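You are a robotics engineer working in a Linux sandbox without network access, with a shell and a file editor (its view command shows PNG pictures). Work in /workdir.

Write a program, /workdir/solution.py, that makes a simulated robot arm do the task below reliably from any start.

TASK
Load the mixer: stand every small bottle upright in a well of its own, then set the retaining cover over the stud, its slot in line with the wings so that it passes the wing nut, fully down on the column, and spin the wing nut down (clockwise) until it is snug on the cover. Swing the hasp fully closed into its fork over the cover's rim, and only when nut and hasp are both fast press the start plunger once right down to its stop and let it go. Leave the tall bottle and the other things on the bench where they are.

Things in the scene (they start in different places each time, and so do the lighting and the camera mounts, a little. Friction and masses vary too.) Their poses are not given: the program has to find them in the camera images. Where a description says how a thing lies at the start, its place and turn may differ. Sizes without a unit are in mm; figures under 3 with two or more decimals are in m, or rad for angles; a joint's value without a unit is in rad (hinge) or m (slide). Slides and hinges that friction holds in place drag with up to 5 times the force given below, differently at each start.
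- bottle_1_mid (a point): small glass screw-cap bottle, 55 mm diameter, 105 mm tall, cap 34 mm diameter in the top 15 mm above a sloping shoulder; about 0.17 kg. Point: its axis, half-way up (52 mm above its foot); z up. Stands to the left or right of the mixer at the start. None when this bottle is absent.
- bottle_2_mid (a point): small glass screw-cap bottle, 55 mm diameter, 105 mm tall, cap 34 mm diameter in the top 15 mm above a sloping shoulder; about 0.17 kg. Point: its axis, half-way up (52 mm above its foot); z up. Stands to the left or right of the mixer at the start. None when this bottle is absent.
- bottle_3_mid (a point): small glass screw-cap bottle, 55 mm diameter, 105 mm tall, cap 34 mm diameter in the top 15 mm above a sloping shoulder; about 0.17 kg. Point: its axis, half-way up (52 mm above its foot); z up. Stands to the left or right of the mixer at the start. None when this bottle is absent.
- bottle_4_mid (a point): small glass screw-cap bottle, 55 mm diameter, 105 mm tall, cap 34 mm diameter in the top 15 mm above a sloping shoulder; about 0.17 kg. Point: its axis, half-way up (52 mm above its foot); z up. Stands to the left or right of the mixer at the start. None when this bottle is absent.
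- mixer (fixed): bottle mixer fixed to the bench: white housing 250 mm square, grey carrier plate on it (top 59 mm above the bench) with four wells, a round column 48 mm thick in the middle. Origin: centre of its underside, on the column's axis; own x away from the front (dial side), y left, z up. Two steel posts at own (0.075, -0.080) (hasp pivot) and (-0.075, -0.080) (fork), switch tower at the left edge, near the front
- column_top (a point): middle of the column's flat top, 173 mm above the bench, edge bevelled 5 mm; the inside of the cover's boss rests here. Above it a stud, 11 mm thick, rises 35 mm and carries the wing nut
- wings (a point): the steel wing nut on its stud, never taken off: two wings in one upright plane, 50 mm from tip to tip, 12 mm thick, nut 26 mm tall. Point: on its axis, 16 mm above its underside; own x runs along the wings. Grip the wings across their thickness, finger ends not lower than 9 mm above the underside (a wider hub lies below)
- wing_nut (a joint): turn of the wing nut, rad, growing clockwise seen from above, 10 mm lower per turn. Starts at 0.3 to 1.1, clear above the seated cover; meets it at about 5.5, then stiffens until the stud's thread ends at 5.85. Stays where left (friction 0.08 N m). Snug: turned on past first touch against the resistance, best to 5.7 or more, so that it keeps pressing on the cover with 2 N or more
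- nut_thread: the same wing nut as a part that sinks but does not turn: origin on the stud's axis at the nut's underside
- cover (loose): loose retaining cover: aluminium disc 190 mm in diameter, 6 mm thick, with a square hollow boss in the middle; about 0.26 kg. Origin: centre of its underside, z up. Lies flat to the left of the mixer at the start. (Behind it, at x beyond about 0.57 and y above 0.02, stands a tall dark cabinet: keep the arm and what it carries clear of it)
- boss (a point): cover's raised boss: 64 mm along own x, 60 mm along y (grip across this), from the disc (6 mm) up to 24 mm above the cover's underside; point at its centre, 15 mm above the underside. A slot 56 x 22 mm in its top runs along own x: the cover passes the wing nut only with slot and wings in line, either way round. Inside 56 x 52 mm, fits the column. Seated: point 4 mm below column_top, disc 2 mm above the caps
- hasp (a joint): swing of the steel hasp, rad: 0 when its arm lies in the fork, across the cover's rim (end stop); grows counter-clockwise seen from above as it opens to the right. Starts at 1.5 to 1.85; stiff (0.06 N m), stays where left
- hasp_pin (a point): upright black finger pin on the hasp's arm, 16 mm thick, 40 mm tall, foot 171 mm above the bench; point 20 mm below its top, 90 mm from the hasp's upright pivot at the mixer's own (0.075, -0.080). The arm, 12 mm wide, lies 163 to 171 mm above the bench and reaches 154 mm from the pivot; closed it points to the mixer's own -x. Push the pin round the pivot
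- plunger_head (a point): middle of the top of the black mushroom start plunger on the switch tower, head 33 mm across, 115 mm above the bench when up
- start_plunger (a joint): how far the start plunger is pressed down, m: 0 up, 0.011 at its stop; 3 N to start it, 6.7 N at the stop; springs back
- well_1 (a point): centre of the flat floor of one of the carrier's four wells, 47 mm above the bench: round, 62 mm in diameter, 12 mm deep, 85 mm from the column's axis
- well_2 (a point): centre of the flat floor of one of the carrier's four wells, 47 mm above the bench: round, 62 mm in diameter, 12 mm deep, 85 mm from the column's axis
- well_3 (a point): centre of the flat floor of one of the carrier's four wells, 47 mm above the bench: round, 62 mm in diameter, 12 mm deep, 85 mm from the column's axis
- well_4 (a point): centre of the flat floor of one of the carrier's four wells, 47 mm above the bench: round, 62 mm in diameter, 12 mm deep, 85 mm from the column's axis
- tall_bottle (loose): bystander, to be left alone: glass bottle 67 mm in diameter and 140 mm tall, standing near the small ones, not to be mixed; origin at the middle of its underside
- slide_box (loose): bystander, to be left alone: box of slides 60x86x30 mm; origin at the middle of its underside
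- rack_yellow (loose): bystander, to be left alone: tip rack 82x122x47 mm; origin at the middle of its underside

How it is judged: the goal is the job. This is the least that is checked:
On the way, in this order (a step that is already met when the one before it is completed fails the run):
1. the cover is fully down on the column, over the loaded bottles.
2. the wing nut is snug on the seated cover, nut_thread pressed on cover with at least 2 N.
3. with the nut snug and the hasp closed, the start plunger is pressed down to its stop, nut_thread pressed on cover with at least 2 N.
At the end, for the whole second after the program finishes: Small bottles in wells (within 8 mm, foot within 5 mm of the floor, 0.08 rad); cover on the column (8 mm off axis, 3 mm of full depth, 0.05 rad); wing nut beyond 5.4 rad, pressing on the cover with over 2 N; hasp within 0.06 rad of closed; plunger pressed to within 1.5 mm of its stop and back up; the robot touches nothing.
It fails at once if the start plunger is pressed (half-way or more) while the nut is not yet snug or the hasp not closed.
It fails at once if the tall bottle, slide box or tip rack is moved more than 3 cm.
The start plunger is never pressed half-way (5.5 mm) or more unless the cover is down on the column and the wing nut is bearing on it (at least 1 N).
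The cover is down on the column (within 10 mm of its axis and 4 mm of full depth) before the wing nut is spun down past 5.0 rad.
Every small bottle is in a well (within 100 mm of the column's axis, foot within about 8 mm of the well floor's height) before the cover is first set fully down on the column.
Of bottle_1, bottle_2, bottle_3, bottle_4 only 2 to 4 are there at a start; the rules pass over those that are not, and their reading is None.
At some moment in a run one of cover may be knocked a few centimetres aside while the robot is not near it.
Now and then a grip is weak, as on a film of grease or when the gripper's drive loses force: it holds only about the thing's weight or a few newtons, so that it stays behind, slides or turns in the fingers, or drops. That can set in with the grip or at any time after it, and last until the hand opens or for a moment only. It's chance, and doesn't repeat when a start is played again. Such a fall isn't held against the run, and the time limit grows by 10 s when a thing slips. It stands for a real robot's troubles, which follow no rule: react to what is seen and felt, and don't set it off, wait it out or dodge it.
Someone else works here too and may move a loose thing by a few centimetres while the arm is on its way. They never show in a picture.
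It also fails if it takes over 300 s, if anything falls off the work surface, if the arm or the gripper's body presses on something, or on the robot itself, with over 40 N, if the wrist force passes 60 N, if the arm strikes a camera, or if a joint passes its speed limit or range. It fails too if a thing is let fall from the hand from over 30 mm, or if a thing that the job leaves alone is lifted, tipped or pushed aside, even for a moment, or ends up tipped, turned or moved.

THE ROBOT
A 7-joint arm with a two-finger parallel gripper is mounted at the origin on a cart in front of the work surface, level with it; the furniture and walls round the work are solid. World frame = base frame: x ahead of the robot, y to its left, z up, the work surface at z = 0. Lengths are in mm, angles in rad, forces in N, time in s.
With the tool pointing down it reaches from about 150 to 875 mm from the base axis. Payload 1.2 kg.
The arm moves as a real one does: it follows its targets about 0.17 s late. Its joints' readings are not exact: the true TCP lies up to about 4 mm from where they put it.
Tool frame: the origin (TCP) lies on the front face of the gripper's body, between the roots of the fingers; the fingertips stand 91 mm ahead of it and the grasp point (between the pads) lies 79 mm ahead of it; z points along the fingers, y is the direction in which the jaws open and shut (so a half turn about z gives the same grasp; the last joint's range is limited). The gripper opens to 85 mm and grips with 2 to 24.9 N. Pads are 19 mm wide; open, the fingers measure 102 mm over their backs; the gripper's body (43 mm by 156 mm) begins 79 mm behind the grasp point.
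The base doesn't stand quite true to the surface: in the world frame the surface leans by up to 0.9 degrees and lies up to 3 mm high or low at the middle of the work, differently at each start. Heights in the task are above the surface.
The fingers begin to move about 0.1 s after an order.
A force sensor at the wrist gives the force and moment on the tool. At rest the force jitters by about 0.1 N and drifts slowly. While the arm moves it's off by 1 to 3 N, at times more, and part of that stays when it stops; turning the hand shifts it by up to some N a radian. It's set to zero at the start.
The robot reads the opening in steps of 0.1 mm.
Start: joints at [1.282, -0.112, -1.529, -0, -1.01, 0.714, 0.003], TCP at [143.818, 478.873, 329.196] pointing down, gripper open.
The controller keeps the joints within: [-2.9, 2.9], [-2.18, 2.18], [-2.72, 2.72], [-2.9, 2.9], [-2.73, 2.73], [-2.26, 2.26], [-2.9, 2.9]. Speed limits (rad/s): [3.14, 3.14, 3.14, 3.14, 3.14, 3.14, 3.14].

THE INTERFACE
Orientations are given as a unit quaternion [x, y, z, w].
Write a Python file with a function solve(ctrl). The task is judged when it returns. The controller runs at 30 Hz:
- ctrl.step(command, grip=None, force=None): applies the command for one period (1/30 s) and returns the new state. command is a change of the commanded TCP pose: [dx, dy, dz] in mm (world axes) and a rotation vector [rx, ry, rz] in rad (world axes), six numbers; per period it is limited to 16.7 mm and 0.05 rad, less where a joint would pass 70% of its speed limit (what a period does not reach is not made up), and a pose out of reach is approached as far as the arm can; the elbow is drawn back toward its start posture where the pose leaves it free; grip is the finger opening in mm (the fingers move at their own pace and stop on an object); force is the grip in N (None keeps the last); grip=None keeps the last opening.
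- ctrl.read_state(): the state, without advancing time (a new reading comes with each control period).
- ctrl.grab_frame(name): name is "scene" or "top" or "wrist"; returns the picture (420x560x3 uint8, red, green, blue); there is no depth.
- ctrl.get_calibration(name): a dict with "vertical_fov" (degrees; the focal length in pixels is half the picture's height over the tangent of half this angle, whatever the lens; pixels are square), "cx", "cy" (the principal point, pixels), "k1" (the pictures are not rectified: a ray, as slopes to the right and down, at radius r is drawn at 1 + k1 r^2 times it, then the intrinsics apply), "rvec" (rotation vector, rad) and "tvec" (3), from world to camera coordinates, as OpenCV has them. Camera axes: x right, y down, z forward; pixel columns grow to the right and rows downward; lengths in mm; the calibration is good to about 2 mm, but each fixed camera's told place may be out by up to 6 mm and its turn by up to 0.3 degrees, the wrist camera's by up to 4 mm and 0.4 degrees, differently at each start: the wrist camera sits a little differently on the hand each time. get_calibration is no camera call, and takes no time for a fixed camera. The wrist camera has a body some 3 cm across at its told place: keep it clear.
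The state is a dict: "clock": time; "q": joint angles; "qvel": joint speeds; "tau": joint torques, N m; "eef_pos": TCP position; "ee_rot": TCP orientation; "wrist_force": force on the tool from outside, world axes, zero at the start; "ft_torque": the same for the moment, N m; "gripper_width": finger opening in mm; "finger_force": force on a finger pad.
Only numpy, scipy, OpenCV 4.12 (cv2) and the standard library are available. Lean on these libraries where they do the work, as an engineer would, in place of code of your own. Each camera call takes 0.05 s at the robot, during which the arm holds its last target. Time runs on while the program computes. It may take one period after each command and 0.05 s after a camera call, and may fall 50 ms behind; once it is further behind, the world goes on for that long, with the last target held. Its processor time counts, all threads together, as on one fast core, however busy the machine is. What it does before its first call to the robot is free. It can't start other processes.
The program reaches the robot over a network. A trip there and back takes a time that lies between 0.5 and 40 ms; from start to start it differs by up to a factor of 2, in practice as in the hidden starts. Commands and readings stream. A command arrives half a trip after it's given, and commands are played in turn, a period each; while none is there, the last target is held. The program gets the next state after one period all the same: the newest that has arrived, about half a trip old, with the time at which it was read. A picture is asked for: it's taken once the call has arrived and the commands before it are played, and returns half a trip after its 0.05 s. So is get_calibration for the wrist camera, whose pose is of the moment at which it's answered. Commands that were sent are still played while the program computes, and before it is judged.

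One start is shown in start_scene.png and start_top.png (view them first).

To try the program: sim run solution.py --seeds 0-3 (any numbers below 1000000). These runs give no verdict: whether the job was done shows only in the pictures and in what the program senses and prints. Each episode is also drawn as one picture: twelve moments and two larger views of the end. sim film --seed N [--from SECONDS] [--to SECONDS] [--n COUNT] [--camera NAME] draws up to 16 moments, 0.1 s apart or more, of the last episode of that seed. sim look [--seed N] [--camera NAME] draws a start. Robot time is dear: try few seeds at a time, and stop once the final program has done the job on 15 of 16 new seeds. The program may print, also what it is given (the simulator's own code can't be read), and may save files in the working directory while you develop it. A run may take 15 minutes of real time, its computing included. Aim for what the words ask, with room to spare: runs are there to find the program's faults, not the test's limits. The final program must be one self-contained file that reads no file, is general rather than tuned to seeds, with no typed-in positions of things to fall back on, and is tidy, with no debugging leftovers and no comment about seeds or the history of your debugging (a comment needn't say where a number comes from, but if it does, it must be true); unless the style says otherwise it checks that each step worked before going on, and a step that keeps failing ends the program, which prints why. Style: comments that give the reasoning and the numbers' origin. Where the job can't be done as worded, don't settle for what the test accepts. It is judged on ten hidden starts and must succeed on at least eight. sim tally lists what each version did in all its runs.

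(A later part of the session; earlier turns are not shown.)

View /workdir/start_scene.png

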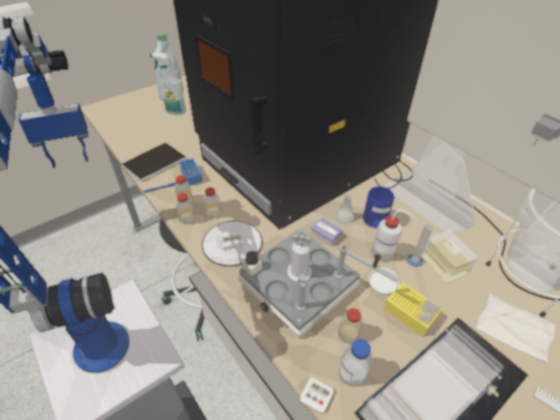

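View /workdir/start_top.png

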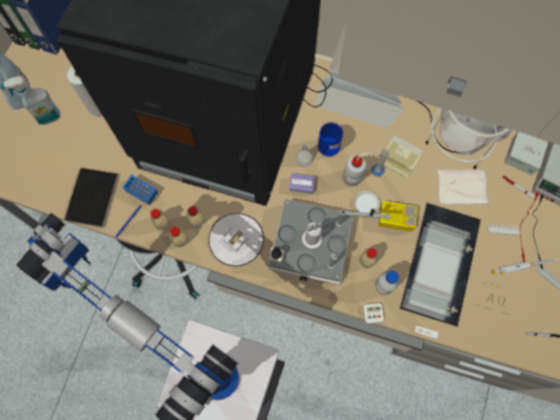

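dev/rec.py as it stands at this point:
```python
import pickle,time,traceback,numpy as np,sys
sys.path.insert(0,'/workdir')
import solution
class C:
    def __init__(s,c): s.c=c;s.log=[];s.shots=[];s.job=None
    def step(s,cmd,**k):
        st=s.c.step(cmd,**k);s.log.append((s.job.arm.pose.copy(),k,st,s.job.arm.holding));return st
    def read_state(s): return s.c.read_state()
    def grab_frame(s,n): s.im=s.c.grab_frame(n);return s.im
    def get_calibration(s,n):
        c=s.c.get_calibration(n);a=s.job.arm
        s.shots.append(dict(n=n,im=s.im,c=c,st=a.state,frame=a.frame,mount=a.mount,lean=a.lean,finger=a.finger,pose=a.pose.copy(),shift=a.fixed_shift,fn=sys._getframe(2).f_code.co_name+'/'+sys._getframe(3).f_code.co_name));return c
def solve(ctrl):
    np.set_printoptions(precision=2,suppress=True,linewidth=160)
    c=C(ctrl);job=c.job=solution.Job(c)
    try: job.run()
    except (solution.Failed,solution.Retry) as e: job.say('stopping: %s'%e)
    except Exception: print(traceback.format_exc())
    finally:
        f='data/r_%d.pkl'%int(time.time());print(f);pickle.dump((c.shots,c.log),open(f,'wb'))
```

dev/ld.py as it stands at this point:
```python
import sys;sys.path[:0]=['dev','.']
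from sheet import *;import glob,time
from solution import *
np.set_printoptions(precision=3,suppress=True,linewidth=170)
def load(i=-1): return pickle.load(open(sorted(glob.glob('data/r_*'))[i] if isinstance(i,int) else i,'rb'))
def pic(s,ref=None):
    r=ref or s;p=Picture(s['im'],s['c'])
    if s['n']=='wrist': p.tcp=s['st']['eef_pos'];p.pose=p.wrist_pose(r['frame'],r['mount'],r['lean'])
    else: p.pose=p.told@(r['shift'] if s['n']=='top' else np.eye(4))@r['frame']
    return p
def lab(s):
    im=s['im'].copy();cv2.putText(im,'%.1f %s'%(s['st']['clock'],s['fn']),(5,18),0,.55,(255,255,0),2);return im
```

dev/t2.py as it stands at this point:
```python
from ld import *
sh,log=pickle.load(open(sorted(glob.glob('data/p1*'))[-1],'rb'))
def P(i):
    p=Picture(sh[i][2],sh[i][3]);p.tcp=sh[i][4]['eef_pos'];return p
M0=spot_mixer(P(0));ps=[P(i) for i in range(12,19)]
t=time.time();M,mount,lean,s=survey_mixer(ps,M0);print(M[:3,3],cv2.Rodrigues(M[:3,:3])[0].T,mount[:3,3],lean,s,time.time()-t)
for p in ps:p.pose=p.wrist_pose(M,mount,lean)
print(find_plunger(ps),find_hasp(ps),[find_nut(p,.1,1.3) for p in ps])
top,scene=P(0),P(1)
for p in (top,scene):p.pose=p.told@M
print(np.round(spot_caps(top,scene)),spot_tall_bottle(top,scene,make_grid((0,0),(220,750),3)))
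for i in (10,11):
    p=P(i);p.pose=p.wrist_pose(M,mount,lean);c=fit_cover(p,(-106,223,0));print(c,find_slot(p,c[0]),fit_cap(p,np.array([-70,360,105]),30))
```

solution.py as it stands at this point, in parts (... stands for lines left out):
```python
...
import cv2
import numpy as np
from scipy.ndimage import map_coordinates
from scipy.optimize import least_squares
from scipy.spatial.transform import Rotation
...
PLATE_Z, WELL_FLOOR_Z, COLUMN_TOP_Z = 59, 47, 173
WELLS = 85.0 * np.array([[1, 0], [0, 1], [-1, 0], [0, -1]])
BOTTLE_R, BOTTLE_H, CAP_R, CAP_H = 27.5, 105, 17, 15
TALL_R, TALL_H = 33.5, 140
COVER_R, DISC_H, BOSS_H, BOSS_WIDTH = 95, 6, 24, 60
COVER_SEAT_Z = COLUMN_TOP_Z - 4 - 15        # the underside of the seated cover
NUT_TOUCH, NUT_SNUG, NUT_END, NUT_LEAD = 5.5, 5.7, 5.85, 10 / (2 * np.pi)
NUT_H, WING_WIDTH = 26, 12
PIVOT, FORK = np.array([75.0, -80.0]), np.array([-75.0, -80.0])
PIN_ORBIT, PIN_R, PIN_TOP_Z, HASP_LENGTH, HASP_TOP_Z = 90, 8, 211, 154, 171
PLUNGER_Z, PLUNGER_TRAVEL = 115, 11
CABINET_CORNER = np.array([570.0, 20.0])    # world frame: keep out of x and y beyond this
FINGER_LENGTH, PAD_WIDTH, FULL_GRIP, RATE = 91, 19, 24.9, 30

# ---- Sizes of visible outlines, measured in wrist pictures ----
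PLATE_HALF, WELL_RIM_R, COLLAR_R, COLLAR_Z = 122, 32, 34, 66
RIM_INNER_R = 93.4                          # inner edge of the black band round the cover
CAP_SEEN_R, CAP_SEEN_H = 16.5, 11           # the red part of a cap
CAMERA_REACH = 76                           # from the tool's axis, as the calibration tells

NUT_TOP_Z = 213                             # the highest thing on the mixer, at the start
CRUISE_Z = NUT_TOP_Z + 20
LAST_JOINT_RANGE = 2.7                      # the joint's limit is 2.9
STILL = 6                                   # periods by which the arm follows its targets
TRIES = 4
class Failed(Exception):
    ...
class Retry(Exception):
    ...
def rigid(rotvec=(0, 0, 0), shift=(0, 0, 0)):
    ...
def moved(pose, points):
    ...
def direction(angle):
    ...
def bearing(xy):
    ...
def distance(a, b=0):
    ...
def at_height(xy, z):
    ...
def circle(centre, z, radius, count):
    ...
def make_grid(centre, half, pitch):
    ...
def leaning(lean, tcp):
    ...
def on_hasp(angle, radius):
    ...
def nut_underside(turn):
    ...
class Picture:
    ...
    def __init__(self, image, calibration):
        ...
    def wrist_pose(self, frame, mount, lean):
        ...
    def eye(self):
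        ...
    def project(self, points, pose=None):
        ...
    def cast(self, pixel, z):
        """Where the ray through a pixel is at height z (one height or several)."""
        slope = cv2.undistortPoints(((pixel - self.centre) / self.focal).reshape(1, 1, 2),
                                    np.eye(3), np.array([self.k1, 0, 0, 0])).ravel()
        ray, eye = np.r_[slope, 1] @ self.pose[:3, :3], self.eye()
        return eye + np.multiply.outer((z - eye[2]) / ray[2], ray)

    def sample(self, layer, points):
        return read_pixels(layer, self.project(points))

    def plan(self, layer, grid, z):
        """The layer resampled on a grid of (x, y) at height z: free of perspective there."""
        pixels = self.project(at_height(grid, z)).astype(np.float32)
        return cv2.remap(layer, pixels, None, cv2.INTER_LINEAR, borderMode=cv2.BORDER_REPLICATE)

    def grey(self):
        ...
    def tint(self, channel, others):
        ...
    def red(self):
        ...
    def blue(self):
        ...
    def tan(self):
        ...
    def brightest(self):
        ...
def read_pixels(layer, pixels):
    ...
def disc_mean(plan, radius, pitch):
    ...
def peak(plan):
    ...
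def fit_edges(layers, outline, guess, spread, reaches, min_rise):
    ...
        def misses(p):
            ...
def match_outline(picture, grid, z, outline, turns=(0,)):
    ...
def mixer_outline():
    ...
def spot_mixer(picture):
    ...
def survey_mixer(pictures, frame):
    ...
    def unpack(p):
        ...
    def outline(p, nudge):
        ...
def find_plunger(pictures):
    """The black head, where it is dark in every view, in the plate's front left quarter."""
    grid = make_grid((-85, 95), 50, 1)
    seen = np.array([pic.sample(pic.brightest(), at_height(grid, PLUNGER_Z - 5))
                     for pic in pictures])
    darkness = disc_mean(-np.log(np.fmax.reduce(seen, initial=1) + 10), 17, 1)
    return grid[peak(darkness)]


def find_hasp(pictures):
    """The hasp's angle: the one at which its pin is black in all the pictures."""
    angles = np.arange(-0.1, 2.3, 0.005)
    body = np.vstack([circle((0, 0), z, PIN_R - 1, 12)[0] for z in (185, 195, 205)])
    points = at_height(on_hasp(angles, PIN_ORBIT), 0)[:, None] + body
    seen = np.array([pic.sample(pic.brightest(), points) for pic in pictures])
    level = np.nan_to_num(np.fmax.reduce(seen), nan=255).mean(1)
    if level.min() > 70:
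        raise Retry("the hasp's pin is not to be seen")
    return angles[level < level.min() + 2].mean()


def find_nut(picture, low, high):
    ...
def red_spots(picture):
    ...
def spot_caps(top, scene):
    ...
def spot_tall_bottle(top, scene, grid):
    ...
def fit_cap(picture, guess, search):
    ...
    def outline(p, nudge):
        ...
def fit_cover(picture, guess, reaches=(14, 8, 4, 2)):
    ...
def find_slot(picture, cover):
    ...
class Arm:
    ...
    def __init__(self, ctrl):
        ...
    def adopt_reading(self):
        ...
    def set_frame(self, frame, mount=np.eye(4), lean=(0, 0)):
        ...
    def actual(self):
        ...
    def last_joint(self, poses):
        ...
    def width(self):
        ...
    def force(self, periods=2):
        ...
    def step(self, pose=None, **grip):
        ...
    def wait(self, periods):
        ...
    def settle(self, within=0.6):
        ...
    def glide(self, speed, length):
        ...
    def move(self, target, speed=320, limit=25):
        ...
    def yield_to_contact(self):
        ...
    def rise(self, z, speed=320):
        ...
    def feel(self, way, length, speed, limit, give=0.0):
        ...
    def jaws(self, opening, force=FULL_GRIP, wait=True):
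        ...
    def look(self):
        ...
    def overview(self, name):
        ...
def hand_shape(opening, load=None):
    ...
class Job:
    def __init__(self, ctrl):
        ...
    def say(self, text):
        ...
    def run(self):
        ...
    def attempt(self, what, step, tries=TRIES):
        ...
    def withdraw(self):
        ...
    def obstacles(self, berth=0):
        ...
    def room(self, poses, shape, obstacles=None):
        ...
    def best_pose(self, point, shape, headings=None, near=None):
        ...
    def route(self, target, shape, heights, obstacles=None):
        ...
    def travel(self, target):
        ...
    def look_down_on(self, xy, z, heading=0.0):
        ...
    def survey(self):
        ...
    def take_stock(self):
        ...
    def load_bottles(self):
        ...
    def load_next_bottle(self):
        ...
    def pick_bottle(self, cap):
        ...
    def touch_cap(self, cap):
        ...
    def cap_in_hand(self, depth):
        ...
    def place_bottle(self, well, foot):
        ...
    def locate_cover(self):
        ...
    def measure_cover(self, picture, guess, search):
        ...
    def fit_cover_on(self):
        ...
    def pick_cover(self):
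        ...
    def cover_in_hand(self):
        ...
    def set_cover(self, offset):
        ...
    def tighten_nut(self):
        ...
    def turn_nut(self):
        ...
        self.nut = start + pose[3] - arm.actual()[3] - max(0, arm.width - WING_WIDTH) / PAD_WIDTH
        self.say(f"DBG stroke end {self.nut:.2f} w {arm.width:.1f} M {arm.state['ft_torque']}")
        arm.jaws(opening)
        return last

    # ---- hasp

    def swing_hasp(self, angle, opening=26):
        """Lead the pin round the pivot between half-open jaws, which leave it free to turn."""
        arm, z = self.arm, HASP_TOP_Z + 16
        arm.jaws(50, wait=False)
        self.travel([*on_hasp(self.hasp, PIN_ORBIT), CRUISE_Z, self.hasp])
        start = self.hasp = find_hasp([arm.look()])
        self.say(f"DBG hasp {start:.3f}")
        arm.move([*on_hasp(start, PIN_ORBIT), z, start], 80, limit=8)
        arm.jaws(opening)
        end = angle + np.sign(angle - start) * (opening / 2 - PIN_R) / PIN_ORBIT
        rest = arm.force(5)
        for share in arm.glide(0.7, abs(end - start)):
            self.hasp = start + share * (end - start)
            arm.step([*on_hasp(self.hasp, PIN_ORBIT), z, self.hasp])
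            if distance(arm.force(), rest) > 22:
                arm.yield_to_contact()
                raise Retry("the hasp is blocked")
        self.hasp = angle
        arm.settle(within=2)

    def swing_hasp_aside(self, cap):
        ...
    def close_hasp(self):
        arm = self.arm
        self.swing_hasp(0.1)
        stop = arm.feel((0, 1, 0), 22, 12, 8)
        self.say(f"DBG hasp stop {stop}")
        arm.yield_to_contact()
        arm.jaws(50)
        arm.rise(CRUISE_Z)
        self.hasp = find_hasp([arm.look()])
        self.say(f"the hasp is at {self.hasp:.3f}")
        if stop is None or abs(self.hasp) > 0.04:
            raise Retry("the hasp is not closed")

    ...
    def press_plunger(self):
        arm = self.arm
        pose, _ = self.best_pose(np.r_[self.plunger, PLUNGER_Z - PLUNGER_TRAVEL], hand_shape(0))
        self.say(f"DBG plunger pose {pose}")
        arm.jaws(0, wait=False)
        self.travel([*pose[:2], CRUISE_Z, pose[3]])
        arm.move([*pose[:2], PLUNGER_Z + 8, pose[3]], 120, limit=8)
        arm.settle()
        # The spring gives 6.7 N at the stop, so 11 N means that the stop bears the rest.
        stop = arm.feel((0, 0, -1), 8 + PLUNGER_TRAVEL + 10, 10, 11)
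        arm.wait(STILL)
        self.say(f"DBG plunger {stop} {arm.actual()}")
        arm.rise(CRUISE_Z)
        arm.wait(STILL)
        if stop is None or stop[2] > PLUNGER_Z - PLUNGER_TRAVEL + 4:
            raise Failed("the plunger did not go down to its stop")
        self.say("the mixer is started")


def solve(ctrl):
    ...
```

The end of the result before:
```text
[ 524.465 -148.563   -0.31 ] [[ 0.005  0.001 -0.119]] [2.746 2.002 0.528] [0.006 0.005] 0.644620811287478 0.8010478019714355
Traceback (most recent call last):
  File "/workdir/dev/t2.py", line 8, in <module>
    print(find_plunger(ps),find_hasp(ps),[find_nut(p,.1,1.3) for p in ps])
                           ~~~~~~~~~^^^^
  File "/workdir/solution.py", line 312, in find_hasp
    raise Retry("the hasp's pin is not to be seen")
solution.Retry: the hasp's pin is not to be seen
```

```bash
cd /workdir; python3 - <<'E'
s=open('solution.py').read()
s=s.replace('''    def sample(self, layer, points):
        return read_pixels(layer, self.project(points))
''','''    def sample(self, layer, points):
        """A wrist picture's values at the points; nan where the fingers might hide them."""
        return read_pixels(layer[:FINGERTIP_ROW], self.project(points))
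''')
s=s.replace('''CAMERA_REACH = 76 ''','''FINGERTIP_ROW = 250                         # the fingers stay below this row of the picture
CAMERA_REACH = 76 ''')
s=s.replace('''    darkness = disc_mean(-np.log(np.fmax.reduce(seen, initial=1) + 10), 17, 1)
''','''    darkness = disc_mean(-np.log(np.nan_to_num(np.fmax.reduce(seen), nan=255) + 10), 17, 1)
''')
s=s.replace('''        self.travel([*on_hasp(self.hasp, PIN_ORBIT), CRUISE_Z, self.hasp])
        start = self.hasp = find_hasp([arm.look()])
        self.say(f"DBG hasp {start:.3f}")
''','''        start = self.measure_hasp()
        self.say(f"DBG hasp {start:.3f}")
        self.travel([*on_hasp(start, PIN_ORBIT), CRUISE_Z, start])
''')
s=s.replace('''        arm.rise(CRUISE_Z)
        self.hasp = find_hasp([arm.look()])
''','''        self.measure_hasp()
''')
s=s.replace('''    def swing_hasp(self,''','''    def measure_hasp(self):
        pin = on_hasp(self.hasp, PIN_ORBIT)
        self.hasp = find_hasp([self.look_down_on(pin, CRUISE_Z + 20, self.hasp)])
        return self.hasp

    def swing_hasp(self,''')
open('solution.py','w').write(s)
E
sed -i 's/find_hasp(ps)/find_hasp([(lambda p:(setattr(p,"pose",p.wrist_pose(M,mount,lean)),p)[1])(P(20))])/' dev/t2.py; python3 dev/t2.py
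```

```text
[ 524.465 -148.563   -0.31 ] [[ 0.005  0.001 -0.119]] [2.746 2.002 0.528] [0.006 0.005] 0.644620811287478 0.8201098442077637
[-85 103] 1.8400000000000016 [(np.float64(0.955), np.float32(0.5005246)), (np.float64(1.045), np.float32(0.462002)), (np.float64(0.6849999999999999), np.float32(0.292205)), (np.float64(0.955), np.float32(0.35977837)), (np.float64(0.955), np.float32(0.81527877)), (np.float64(0.955), np.float32(0.7523774)), (np.float64(0.955), np.float32(0.36723152))]
[[ 297.  -37.  147.]
 [ 482. -548.  105.]
 [ -95.  494.  115.]
 [ 470. -659.  105.]
 [ -71.  357.  113.]
 [-195.  531.  117.]
 [ 235. -675.  105.]
 [ -53. -195.  103.]] (array([ -18, -285]), np.float32(1.5722883))
(array([-105.455,  221.527,    2.33 ]), np.float64(1.0)) 0.45066127 [-71.346 357.42  108.873]
(array([-105.495,  222.098,    3.452]), np.float64(0.8722222222222222)) 0.44610557 [-73.026 357.335 112.561]
```

```bash
cd /workdir; sim run dev/rec.py --seeds 0
```

```text
seed 0: ran (15.94 s, 0.87 s of it while the program computed)
  peaks (forces smoothed over 0.04 s; joint_speed as a share of its limit): {'wrist_N': 1.39, 'joint_speed': 0.42}
  printed:
       0.0 s  tall [ -21 -288] 1.56
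      14.1 s  stopping: the hasp's pin is not to be seen
    data/r_1799218919.pkl
seed 0 drawn, picture: /workdir/pics/film_5_0.png
1 run
```

```bash
cd /workdir; cat > dev/t3.py <<'E'
from ld import *
sh,log=load()
sheet([lab(s) for s in sh if s['n']=='wrist'])
E
python3 dev/t3.py
```

View /workdir/pics/z.png

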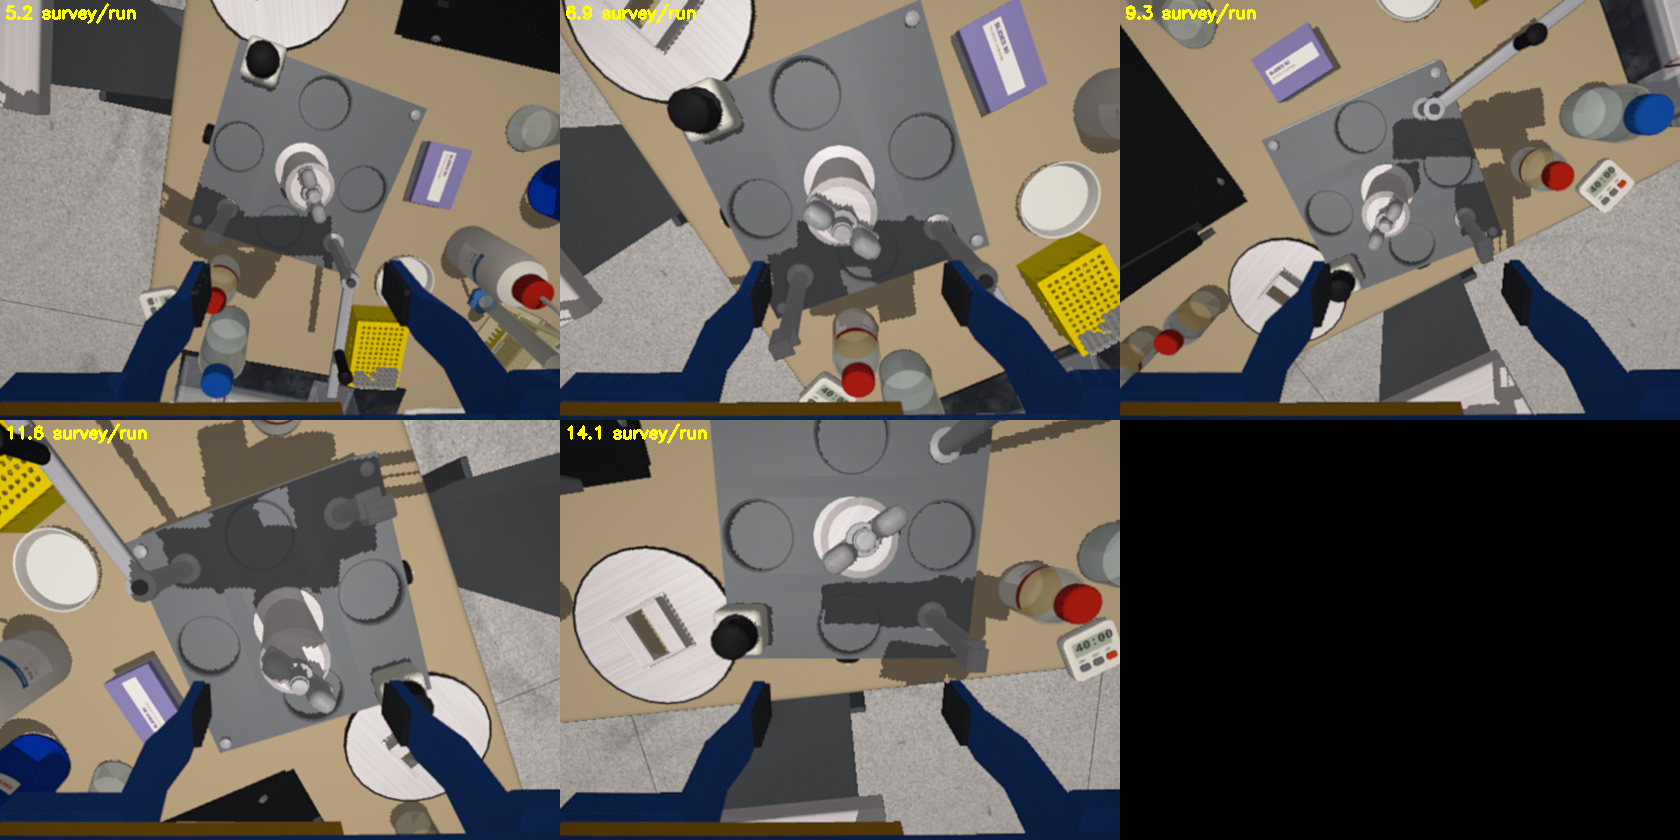

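```bash
cd /workdir; cat > dev/t3.py <<'E'
from ld import *
sh,log=load()
w=[s for s in sh if s['n']=='wrist'];ps=[pic(s) for s in w]
M,mount,lean,s=survey_mixer(ps,w[0]['frame']);print(M[:3,3],cv2.Rodrigues(M[:3,:3])[0].T,mount[:3,3],lean,s)
for p in ps:p.pose=p.wrist_pose(M,mount,lean)
ims=[]
for p,s in zip(ps,w):
    im=s['im'].copy()
    for q in p.project(np.vstack([mixer_outline()[0],at_height(on_hasp(np.arange(1.5,2.,.05),90),195),at_height(on_hasp(1.84,np.arange(0,154,10)),171)])): cv2.circle(im,tuple(np.round(q).astype(int)),1,(0,255,0))
    ims.append(cv2.resize(im,None,fx=1.5,fy=1.5))
sheet(ims[1:],2)
E
python3 dev/t3.py
```

View /workdir/pics/z.png

```text
[ 525.305 -149.529    0.235] [[ 0.004 -0.003 -0.116]] [2.769 2.371 1.14 ] [0.004 0.002] 0.6660493827160494
```

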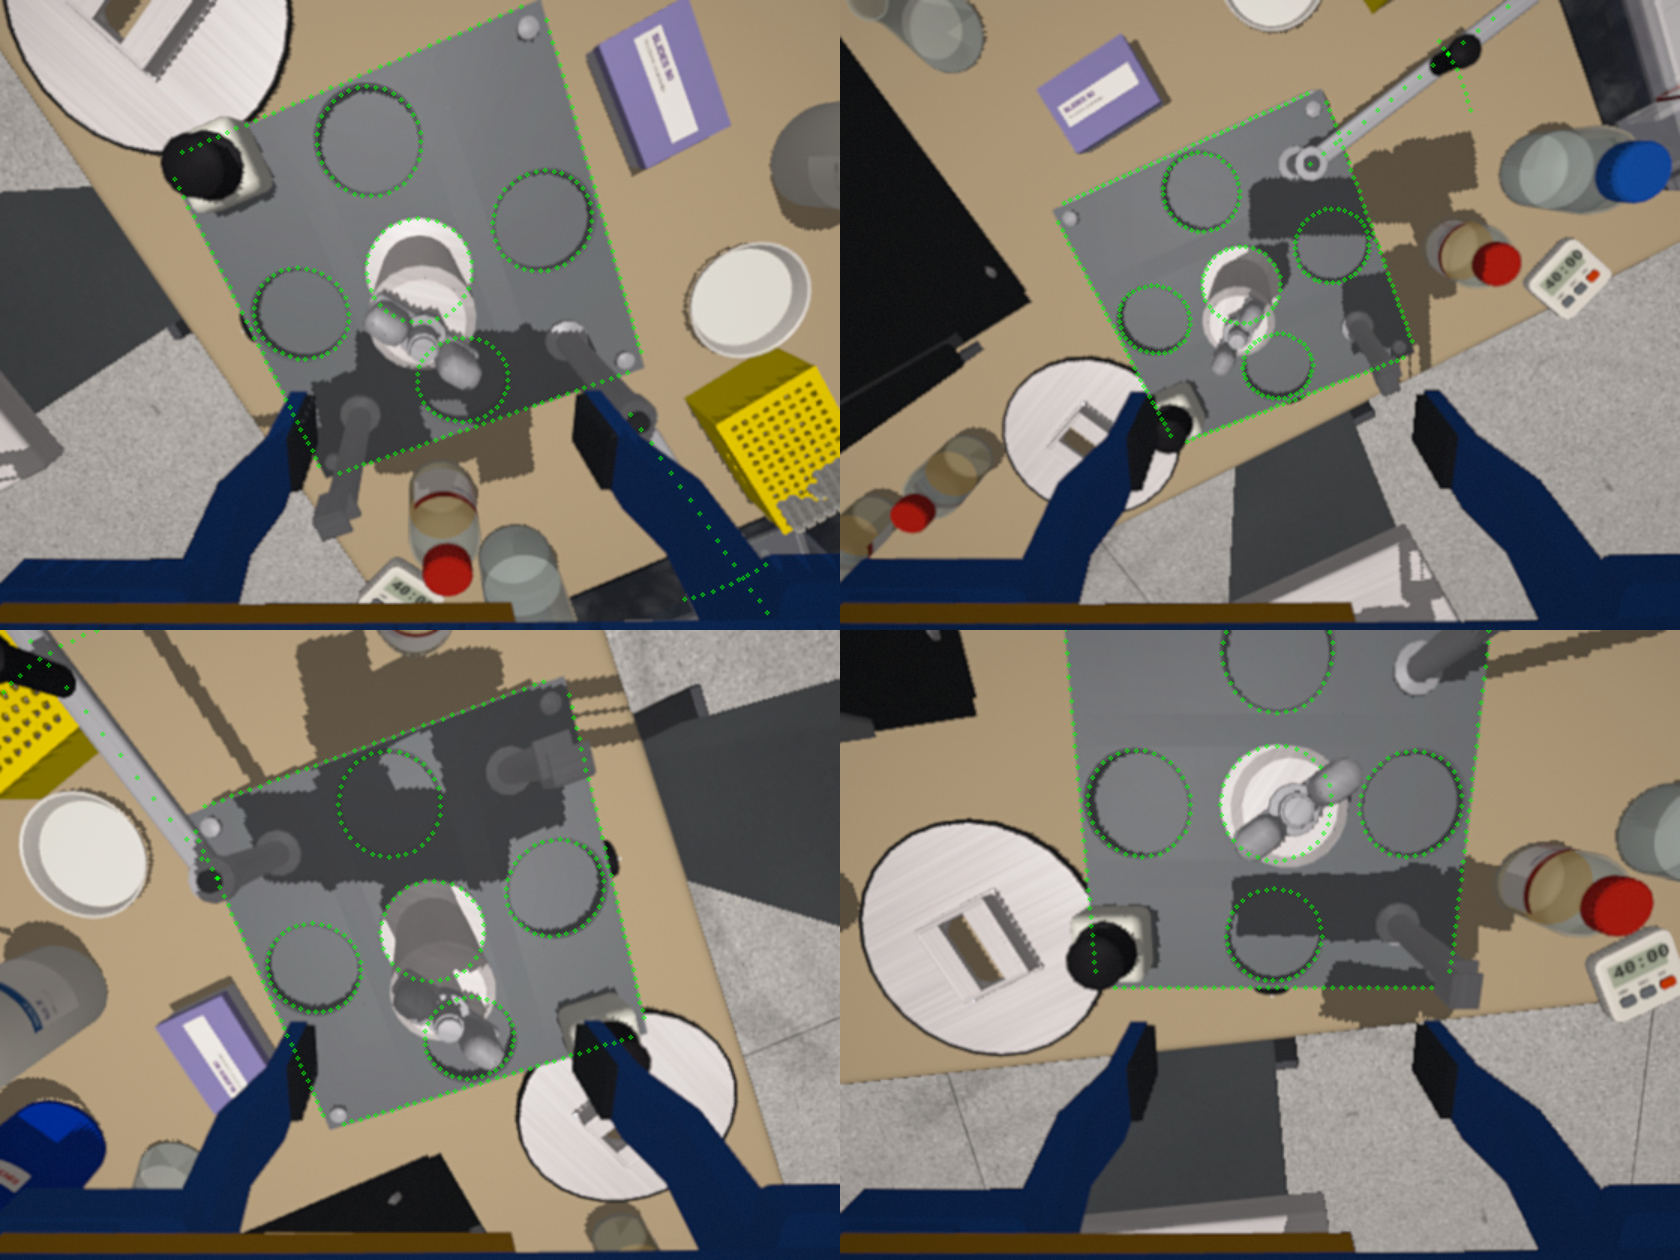

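```bash
cd /workdir; python3 - <<'E'
s=open('solution.py').read()
s=s.replace('''    body = np.vstack([circle((0, 0), z, PIN_R - 1, 12)[0] for z in (185, 195, 205)])
''','''    # Points inside its stem and inside the ball on top.
    body = np.vstack([circle((0, 0), z, r, 12)[0] for z, r in ((182, 3.5), (192, 3.5), (203, 6))])
''')
open('solution.py','w').write(s)
E
cat >> dev/t3.py <<'E'
print(find_hasp(ps),find_hasp(ps[2:3]),find_nut(ps[-1],.1,1.3),find_plunger(ps))
E
python3 dev/t3.py && sim run dev/rec.py --seeds 0
```

```text
[ 525.305 -149.529    0.235] [[ 0.004 -0.003 -0.116]] [2.769 2.371 1.14 ] [0.004 0.002] 0.6660493827160494
1.8275000000000017 1.8325000000000016 (np.float64(0.955), np.float32(0.7756579)) [-84 102]
seed 0: stopped at 122.44 s: the arm or the gripper's body pressed on something with over 40 N (gripper body/arm wrist3 on gel_imager_c14) (122.44 s, 0.79 s of it while the program computed)
  peaks (forces smoothed over 0.04 s; joint_speed as a share of its limit): {'wrist_N': 42.28, 'joint_speed': 0.79}; upsets: ['cover knocked at 51.6 s']
  printed:
       0.0 s  tall [ -21 -288] 1.55
      13.9 s  mixer at [ 525.3 -149.8    0.2], hasp at 1.83, nut at 0.95
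      13.9 s  DBG share 0.67 rough [ 526. -147.] rot [ 0.   -0.   -0.12] lean [0. 0.] mount [2.7 2.2 1.1] plunger [-84 102] nutscore 0.79
      13.9 s  DBG stock [[-56.0, -196.0, 109.0], [-71.0, 354.0, 117.0], [-95.0, 491.0, 119.0]] tall [ -21 -288] 1.54
      17.0 s  DBG cap [ -56.5 -195.9  105.8] hand [ -55.9 -196.2  233.    -0.4]
      18.3 s  DBG cap [ -55.1 -195.9  109.6] hand [ -56.5 -195.9  130.8   -0.4]
      21.1 s  DBG touch - seen -2.1
      23.4 s  DBG in hand [ 0.4  0.2 12.3] w 55.9
      23.4 s  DBG before grip [ 0.37  0.19 12.33]
      25.1 s  DBG in hand [ 0.4  0.1 12.5] w 32.7
      25.1 s  DBG way [[-55.1, -195.9, 165.5, -0.4], [0.0, -85.0, 165.5, -0.8]]
      27.6 s  DBG in hand [ 0.8  0.2 13.6] w 32.7
      29.9 s  DBG set down [ -0.75 -84.5  144.78  -0.8 ] [  0.82   0.24 -91.43]
      32.4 s  DBG set down [  3.82 -84.44 144.79  -0.8 ] [  0.82   0.24 -91.43]
      35.1 s  DBG set down [  1.16 -81.82 144.79  -0.8 ] [  0.82   0.24 -91.43]
      37.1 s  DBG set down [ -2.19 -81.37 156.08  -0.8 ] [  0.82   0.24 -91.43]
      40.1 s  DBG set down [ -4.47 -85.65 155.48  -0.79] [  0.82   0.24 -91.43]
      43.8 s  DBG set down [ -2.36 -88.42 144.73  -0.8 ] [  0.82   0.24 -91.43]
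      46.3 s  DBG set down [  1.66 -88.34 144.79  -0.8 ] [  0.82   0.24 -91.43]
      46.8 s  a bottle: the bottle does not go into the well
      49.9 s  DBG stock [[-71.0, 354.0, 117.0], [-95.0, 491.0, 119.0]] tall [ -21 -288] 1.53
      54.2 s  DBG cap [-69.9 358.9 107.4] hand [-71.3 354.3 233.    2.7]
      55.6 s  DBG cap [-71.8 359.4 111.4] hand [-69.9 358.9 132.4   2.8]
      58.2 s  DBG touch - seen 1.0
      60.3 s  DBG in hand [ 0.6 -0.  12. ] w 55.9
      60.3 s  DBG before grip [ 0.56 -0.04 12.05]
      62.1 s  DBG in hand [ 0.4  0.1 12.1] w 32.4
      62.1 s  DBG way [[-71.8, 359.4, 221.9, 2.8], [-85.0, 0.0, 221.9, 2.5]]
      66.4 s  DBG in hand [ 0.9  0.2 13.3] w 32.4
      68.4 s  DBG set down [-84.3   -0.58 145.6    2.5 ] [  0.88   0.24 -91.67]
      70.1 s  DBG set down [-79.75  -0.6  156.9    2.5 ] [  0.88   0.24 -91.67]
      72.0 s  DBG set down [-82.48   3.14 156.16   2.5 ] [  0.88   0.24 -91.67]
      75.5 s  DBG set down [-86.42   2.99 145.6    2.5 ] [  0.88   0.24 -91.67]
      77.9 s  DBG set down [-88.71  -0.71 145.61   2.5 ] [  0.88   0.24 -91.67]
      80.3 s  DBG set down [-86.59  -4.32 145.82   2.5 ] [  0.88   0.24 -91.67]
      82.3 s  DBG set down [-80.02  -4.69 156.92   2.5 ] [  0.88   0.24 -91.67]
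      82.7 s  a bottle: the bottle does not go into the well
      84.9 s  DBG stock [[-95.0, 491.0, 119.0]] tall [ -21 -288] 1.54
      87.5 s  DBG cap [-94.5 498.3 108.2] hand [-95.2 491.3 233.    2.6]
      88.9 s  DBG cap [-96.4 499.1 112.5] hand [-94.5 498.3 133.2   2.6]
      91.5 s  DBG touch - seen 0.8
      93.7 s  DBG in hand [ 0.5  0.1 12. ] w 55.9
      93.7 s  DBG before grip [ 0.5   0.12 12.03]
      95.4 s  DBG in hand [ 0.5  0.  12.2] w 32.5
      95.4 s  DBG way [[-96.4, 499.1, 221.8, 2.6], [-80.0, 120.0, 221.8, 2.3], [0.0, 85.0, 221.8, 2.2]]
     100.6 s  DBG in hand [ 0.9  0.  13.2] w 32.5
     102.6 s  DBG set down [  0.56  84.24 145.64   2.2 ] [  0.91   0.01 -91.76]
     104.4 s  DBG set down [  5.16  84.3  157.15   2.2 ] [  0.91   0.01 -91.76]
     107.9 s  DBG set down [  2.6   88.26 145.67   2.2 ] [  0.91   0.01 -91.76]
     110.4 s  DBG set down [ -1.86  88.06 145.74   2.2 ] [  0.91   0.01 -91.76]
     113.3 s  DBG set down [ -3.78  84.14 145.72   2.2 ] [  0.91   0.01 -91.76]
     116.4 s  DBG set down [ -1.55  80.77 146.     2.2 ] [  0.91   0.01 -91.76]
     118.5 s  DBG set down [  4.11  80.48 157.1    2.2 ] [  0.91   0.01 -91.76]
     119.0 s  a bottle: the bottle does not go into the well
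     121.1 s  DBG stock [[-8.0, 241.0, 105.0]] tall [ -21 -288] 1.51
    data/r_1799219271.pkl
seed 0 drawn, picture: /workdir/pics/film_6_0.png
1 run
```

```bash
cd /workdir; cat > dev/t3.py <<'E'
from ld import *
import solution as S
sh,log=load()
w=[s for s in sh if s['n']=='wrist'][:5];ps=[pic(s) for s in w]
def mo(g):
    S.PLATE_HALF,S.WELL_RIM_R,S.COLLAR_R,S.COLLAR_Z=g[:4];S.WELLS=g[4]*np.array([[1,0],[0,1],[-1,0],[0,-1.]]);return S.mixer_outline()
def go(ps,fr):
  def outline(p,n):
    P,N=mo(p[14:]);return [q.project(P+n*N,q.wrist_pose(fr@rigid(p[:3],p[3:6]),rigid(p[6:9],p[9:12]),p[12:14])) for q in ps]
  p,s=fit_edges([q.rgb[...,0] for q in ps],outline,np.r_[np.zeros(14),121,32,34,65,85],[0.01, 0.01, 0.1, 20, 20, 5] + [0.005] * 3 + [2.5] * 3 + [0.01] * 2+[3]*5,(12,8,5,3,2,2,2),2.5);print(p,s)
go(ps,w[0]['frame'])
s1,_=pickle.load(open(sorted(glob.glob('data/p1*'))[-1],'rb'))
def P(i):
    p=Picture(s1[i][2],s1[i][3]);p.tcp=s1[i][4]['eef_pos'];return p
go([P(i) for i in range(12,19)],w[0]['frame'])
top,sc=P(0),P(1)
for l in log[-45::4]: print(l[0],l[2]['eef_pos'],l[2]['wrist_force'],np.abs(l[2]['qvel']).max())
v=np.array([np.abs(l[2]['qvel']).max() for l in log[:-20]]);print(v.max(),log[v.argmax()][2]['clock'])
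sheet([cv2.resize(s1[0][2][100:240,140:320],None,fx=4,fy=4,interpolation=cv2.INTER_CUBIC)*2 if 0 else cv2.convertScaleAbs(cv2.resize(im,(720,560),interpolation=cv2.INTER_CUBIC),alpha=a) for im,a in ((s1[0][2][100:240,140:320],3),(s1[1][2][80:220,160:340],3),(sh[-2]['im'][100:310,140:410],1),(sh[-1]['im'][100:310,140:410],1))],2)
E
python3 dev/t3.py
```

View /workdir/pics/z.png

```text
[  0.007  -0.003   0.004  -0.724  -1.755   3.351  -0.002  -0.006   0.002   2.865   2.592  -0.12    0.006   0.003 120.443  32.18   33.916  65.229  84.277] 0.6944444444444444
[  0.009   0.001   0.002  -1.554  -0.484   4.122  -0.004  -0.006  -0.001   2.728   1.905  -0.728   0.009   0.006 119.954  32.339  33.746  65.244  84.489] 0.6221340388007055
[  4.52   80.799 198.979   2.199] [537.663 -70.88  254.376] [-2.907 -0.113 -0.725] 0.20730529850707194
[  4.52   80.799 224.712   2.199] [538.451 -71.004 279.61 ] [-2.259 -0.065  0.027] 0.3587420267962804
[  4.52   80.799 232.68    2.199] [539.376 -71.152 306.088] [-2.466 -0.869  0.555] 0.2568878907333786
[  4.491  80.85  233.      2.2  ] [538.051 -70.976 321.067] [-1.646 -0.037  0.172] 0.022051301199208773
[  2.034  85.221 233.      2.219] [537.796 -70.87  321.429] [-1.712  0.301 -0.058] 0.022731020957482733
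[ -9.108 105.043 233.      2.309] [536.676 -69.293 323.911] [-1.484  0.06   0.905] 0.18614514632895132
[-26.372 135.756 233.      2.448] [529.711 -53.555 324.799] [-2.505 -0.24  -0.008] 0.44487546618454454
[-37.514 155.578 233.      2.537] [518.371 -22.918 325.128] [-0.786  0.321  1.882] 0.4983830048195598
[-39.971 159.949 233.      2.557] [509.126  -3.548 325.753] [-3.301 -1.125  0.451] 0.28372567571147195
[-39.619 160.966 233.      2.561] [501.337   3.671 324.292] [-6.887 -9.724 -0.027] 0.041704601497290994
[-35.141 172.326 233.      2.609] [500.342   4.428 324.068] [ -7.815 -13.647   0.512] 0.11621757625427105
[-24.046 200.469 233.      2.729] [498.711   4.491 323.798] [-21.181 -33.038   7.587] 0.23638842291104367
1.3242591415780045 10.5083
```

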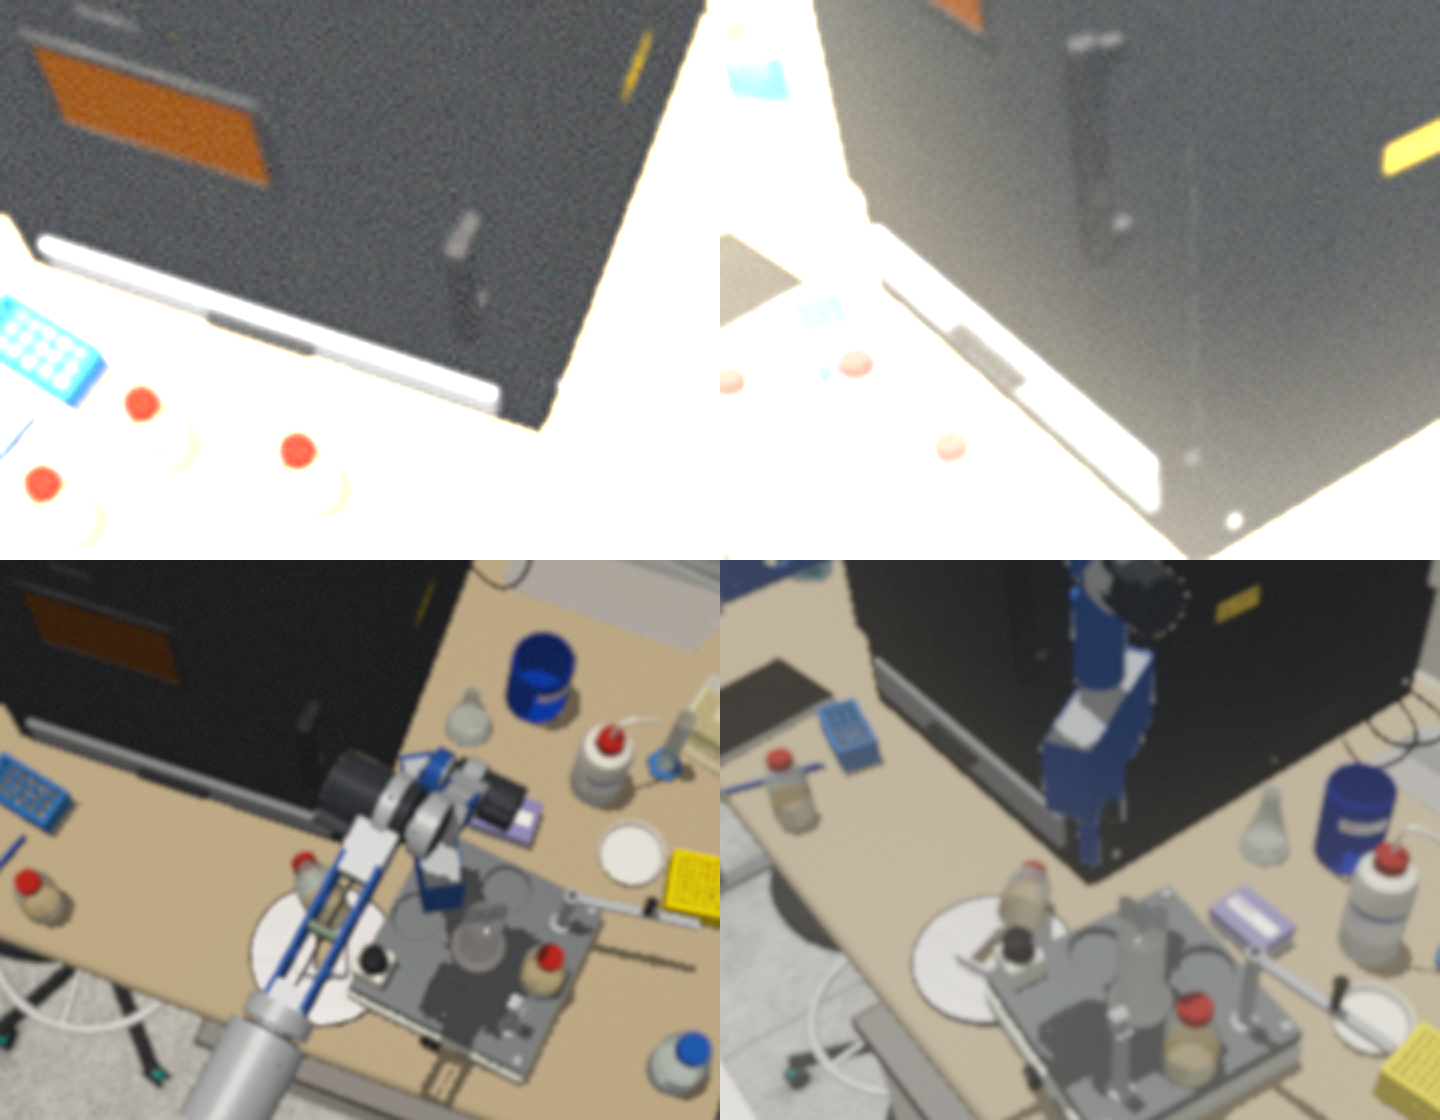

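```bash
cd /workdir; cat > dev/t4.py <<'E'
from ld import *
s1,_=pickle.load(open(sorted(glob.glob('data/p1*'))[-1],'rb'))
top,sc=[Picture(s1[i][2],s1[i][3]) for i in (0,1)]
def tri(a,b):
    a=np.array(a)/4+(140,100)-.4;b=(np.array(b)-(720,0))/4+(160,80)-.4
    r=top.cast(a,np.arange(0,600.));m=distance(sc.project(r),b);print(r[m.argmin()],m.min())
tri((453,255),(1072,45));tri((472,213),(1120,36));tri((482,298),(1121,222));tri((497,395),(1157,462));tri((540,430),(1195,565));tri((462,335),(1098,262))
sheet([ortho(s1[i][2],s1[i][3],570,70,z,100,2.5) for i,z in ((14,0),(15,0),(12,0),(15,60),(10,60),(7,60))])
E
python3 dev/t4.py; sim film --seed 0 --from 121.6 --to 122.4 --n 4 --camera top
```

View /workdir/pics/film_6_0.png

```text
[552.98   73.046 487.   ] 0.8049900055787712
[589.112  73.965 480.   ] 1.0260269978708665
[582.145  69.705 355.   ] 2.55528915657138
[592.436  70.588 131.   ] 0.07459169006553208
[608.61   40.471  33.   ] 1.5871432628107658
[561.085  78.702 325.   ] 0.3820773295119144
picture: /workdir/pics/part_1_0.png
```

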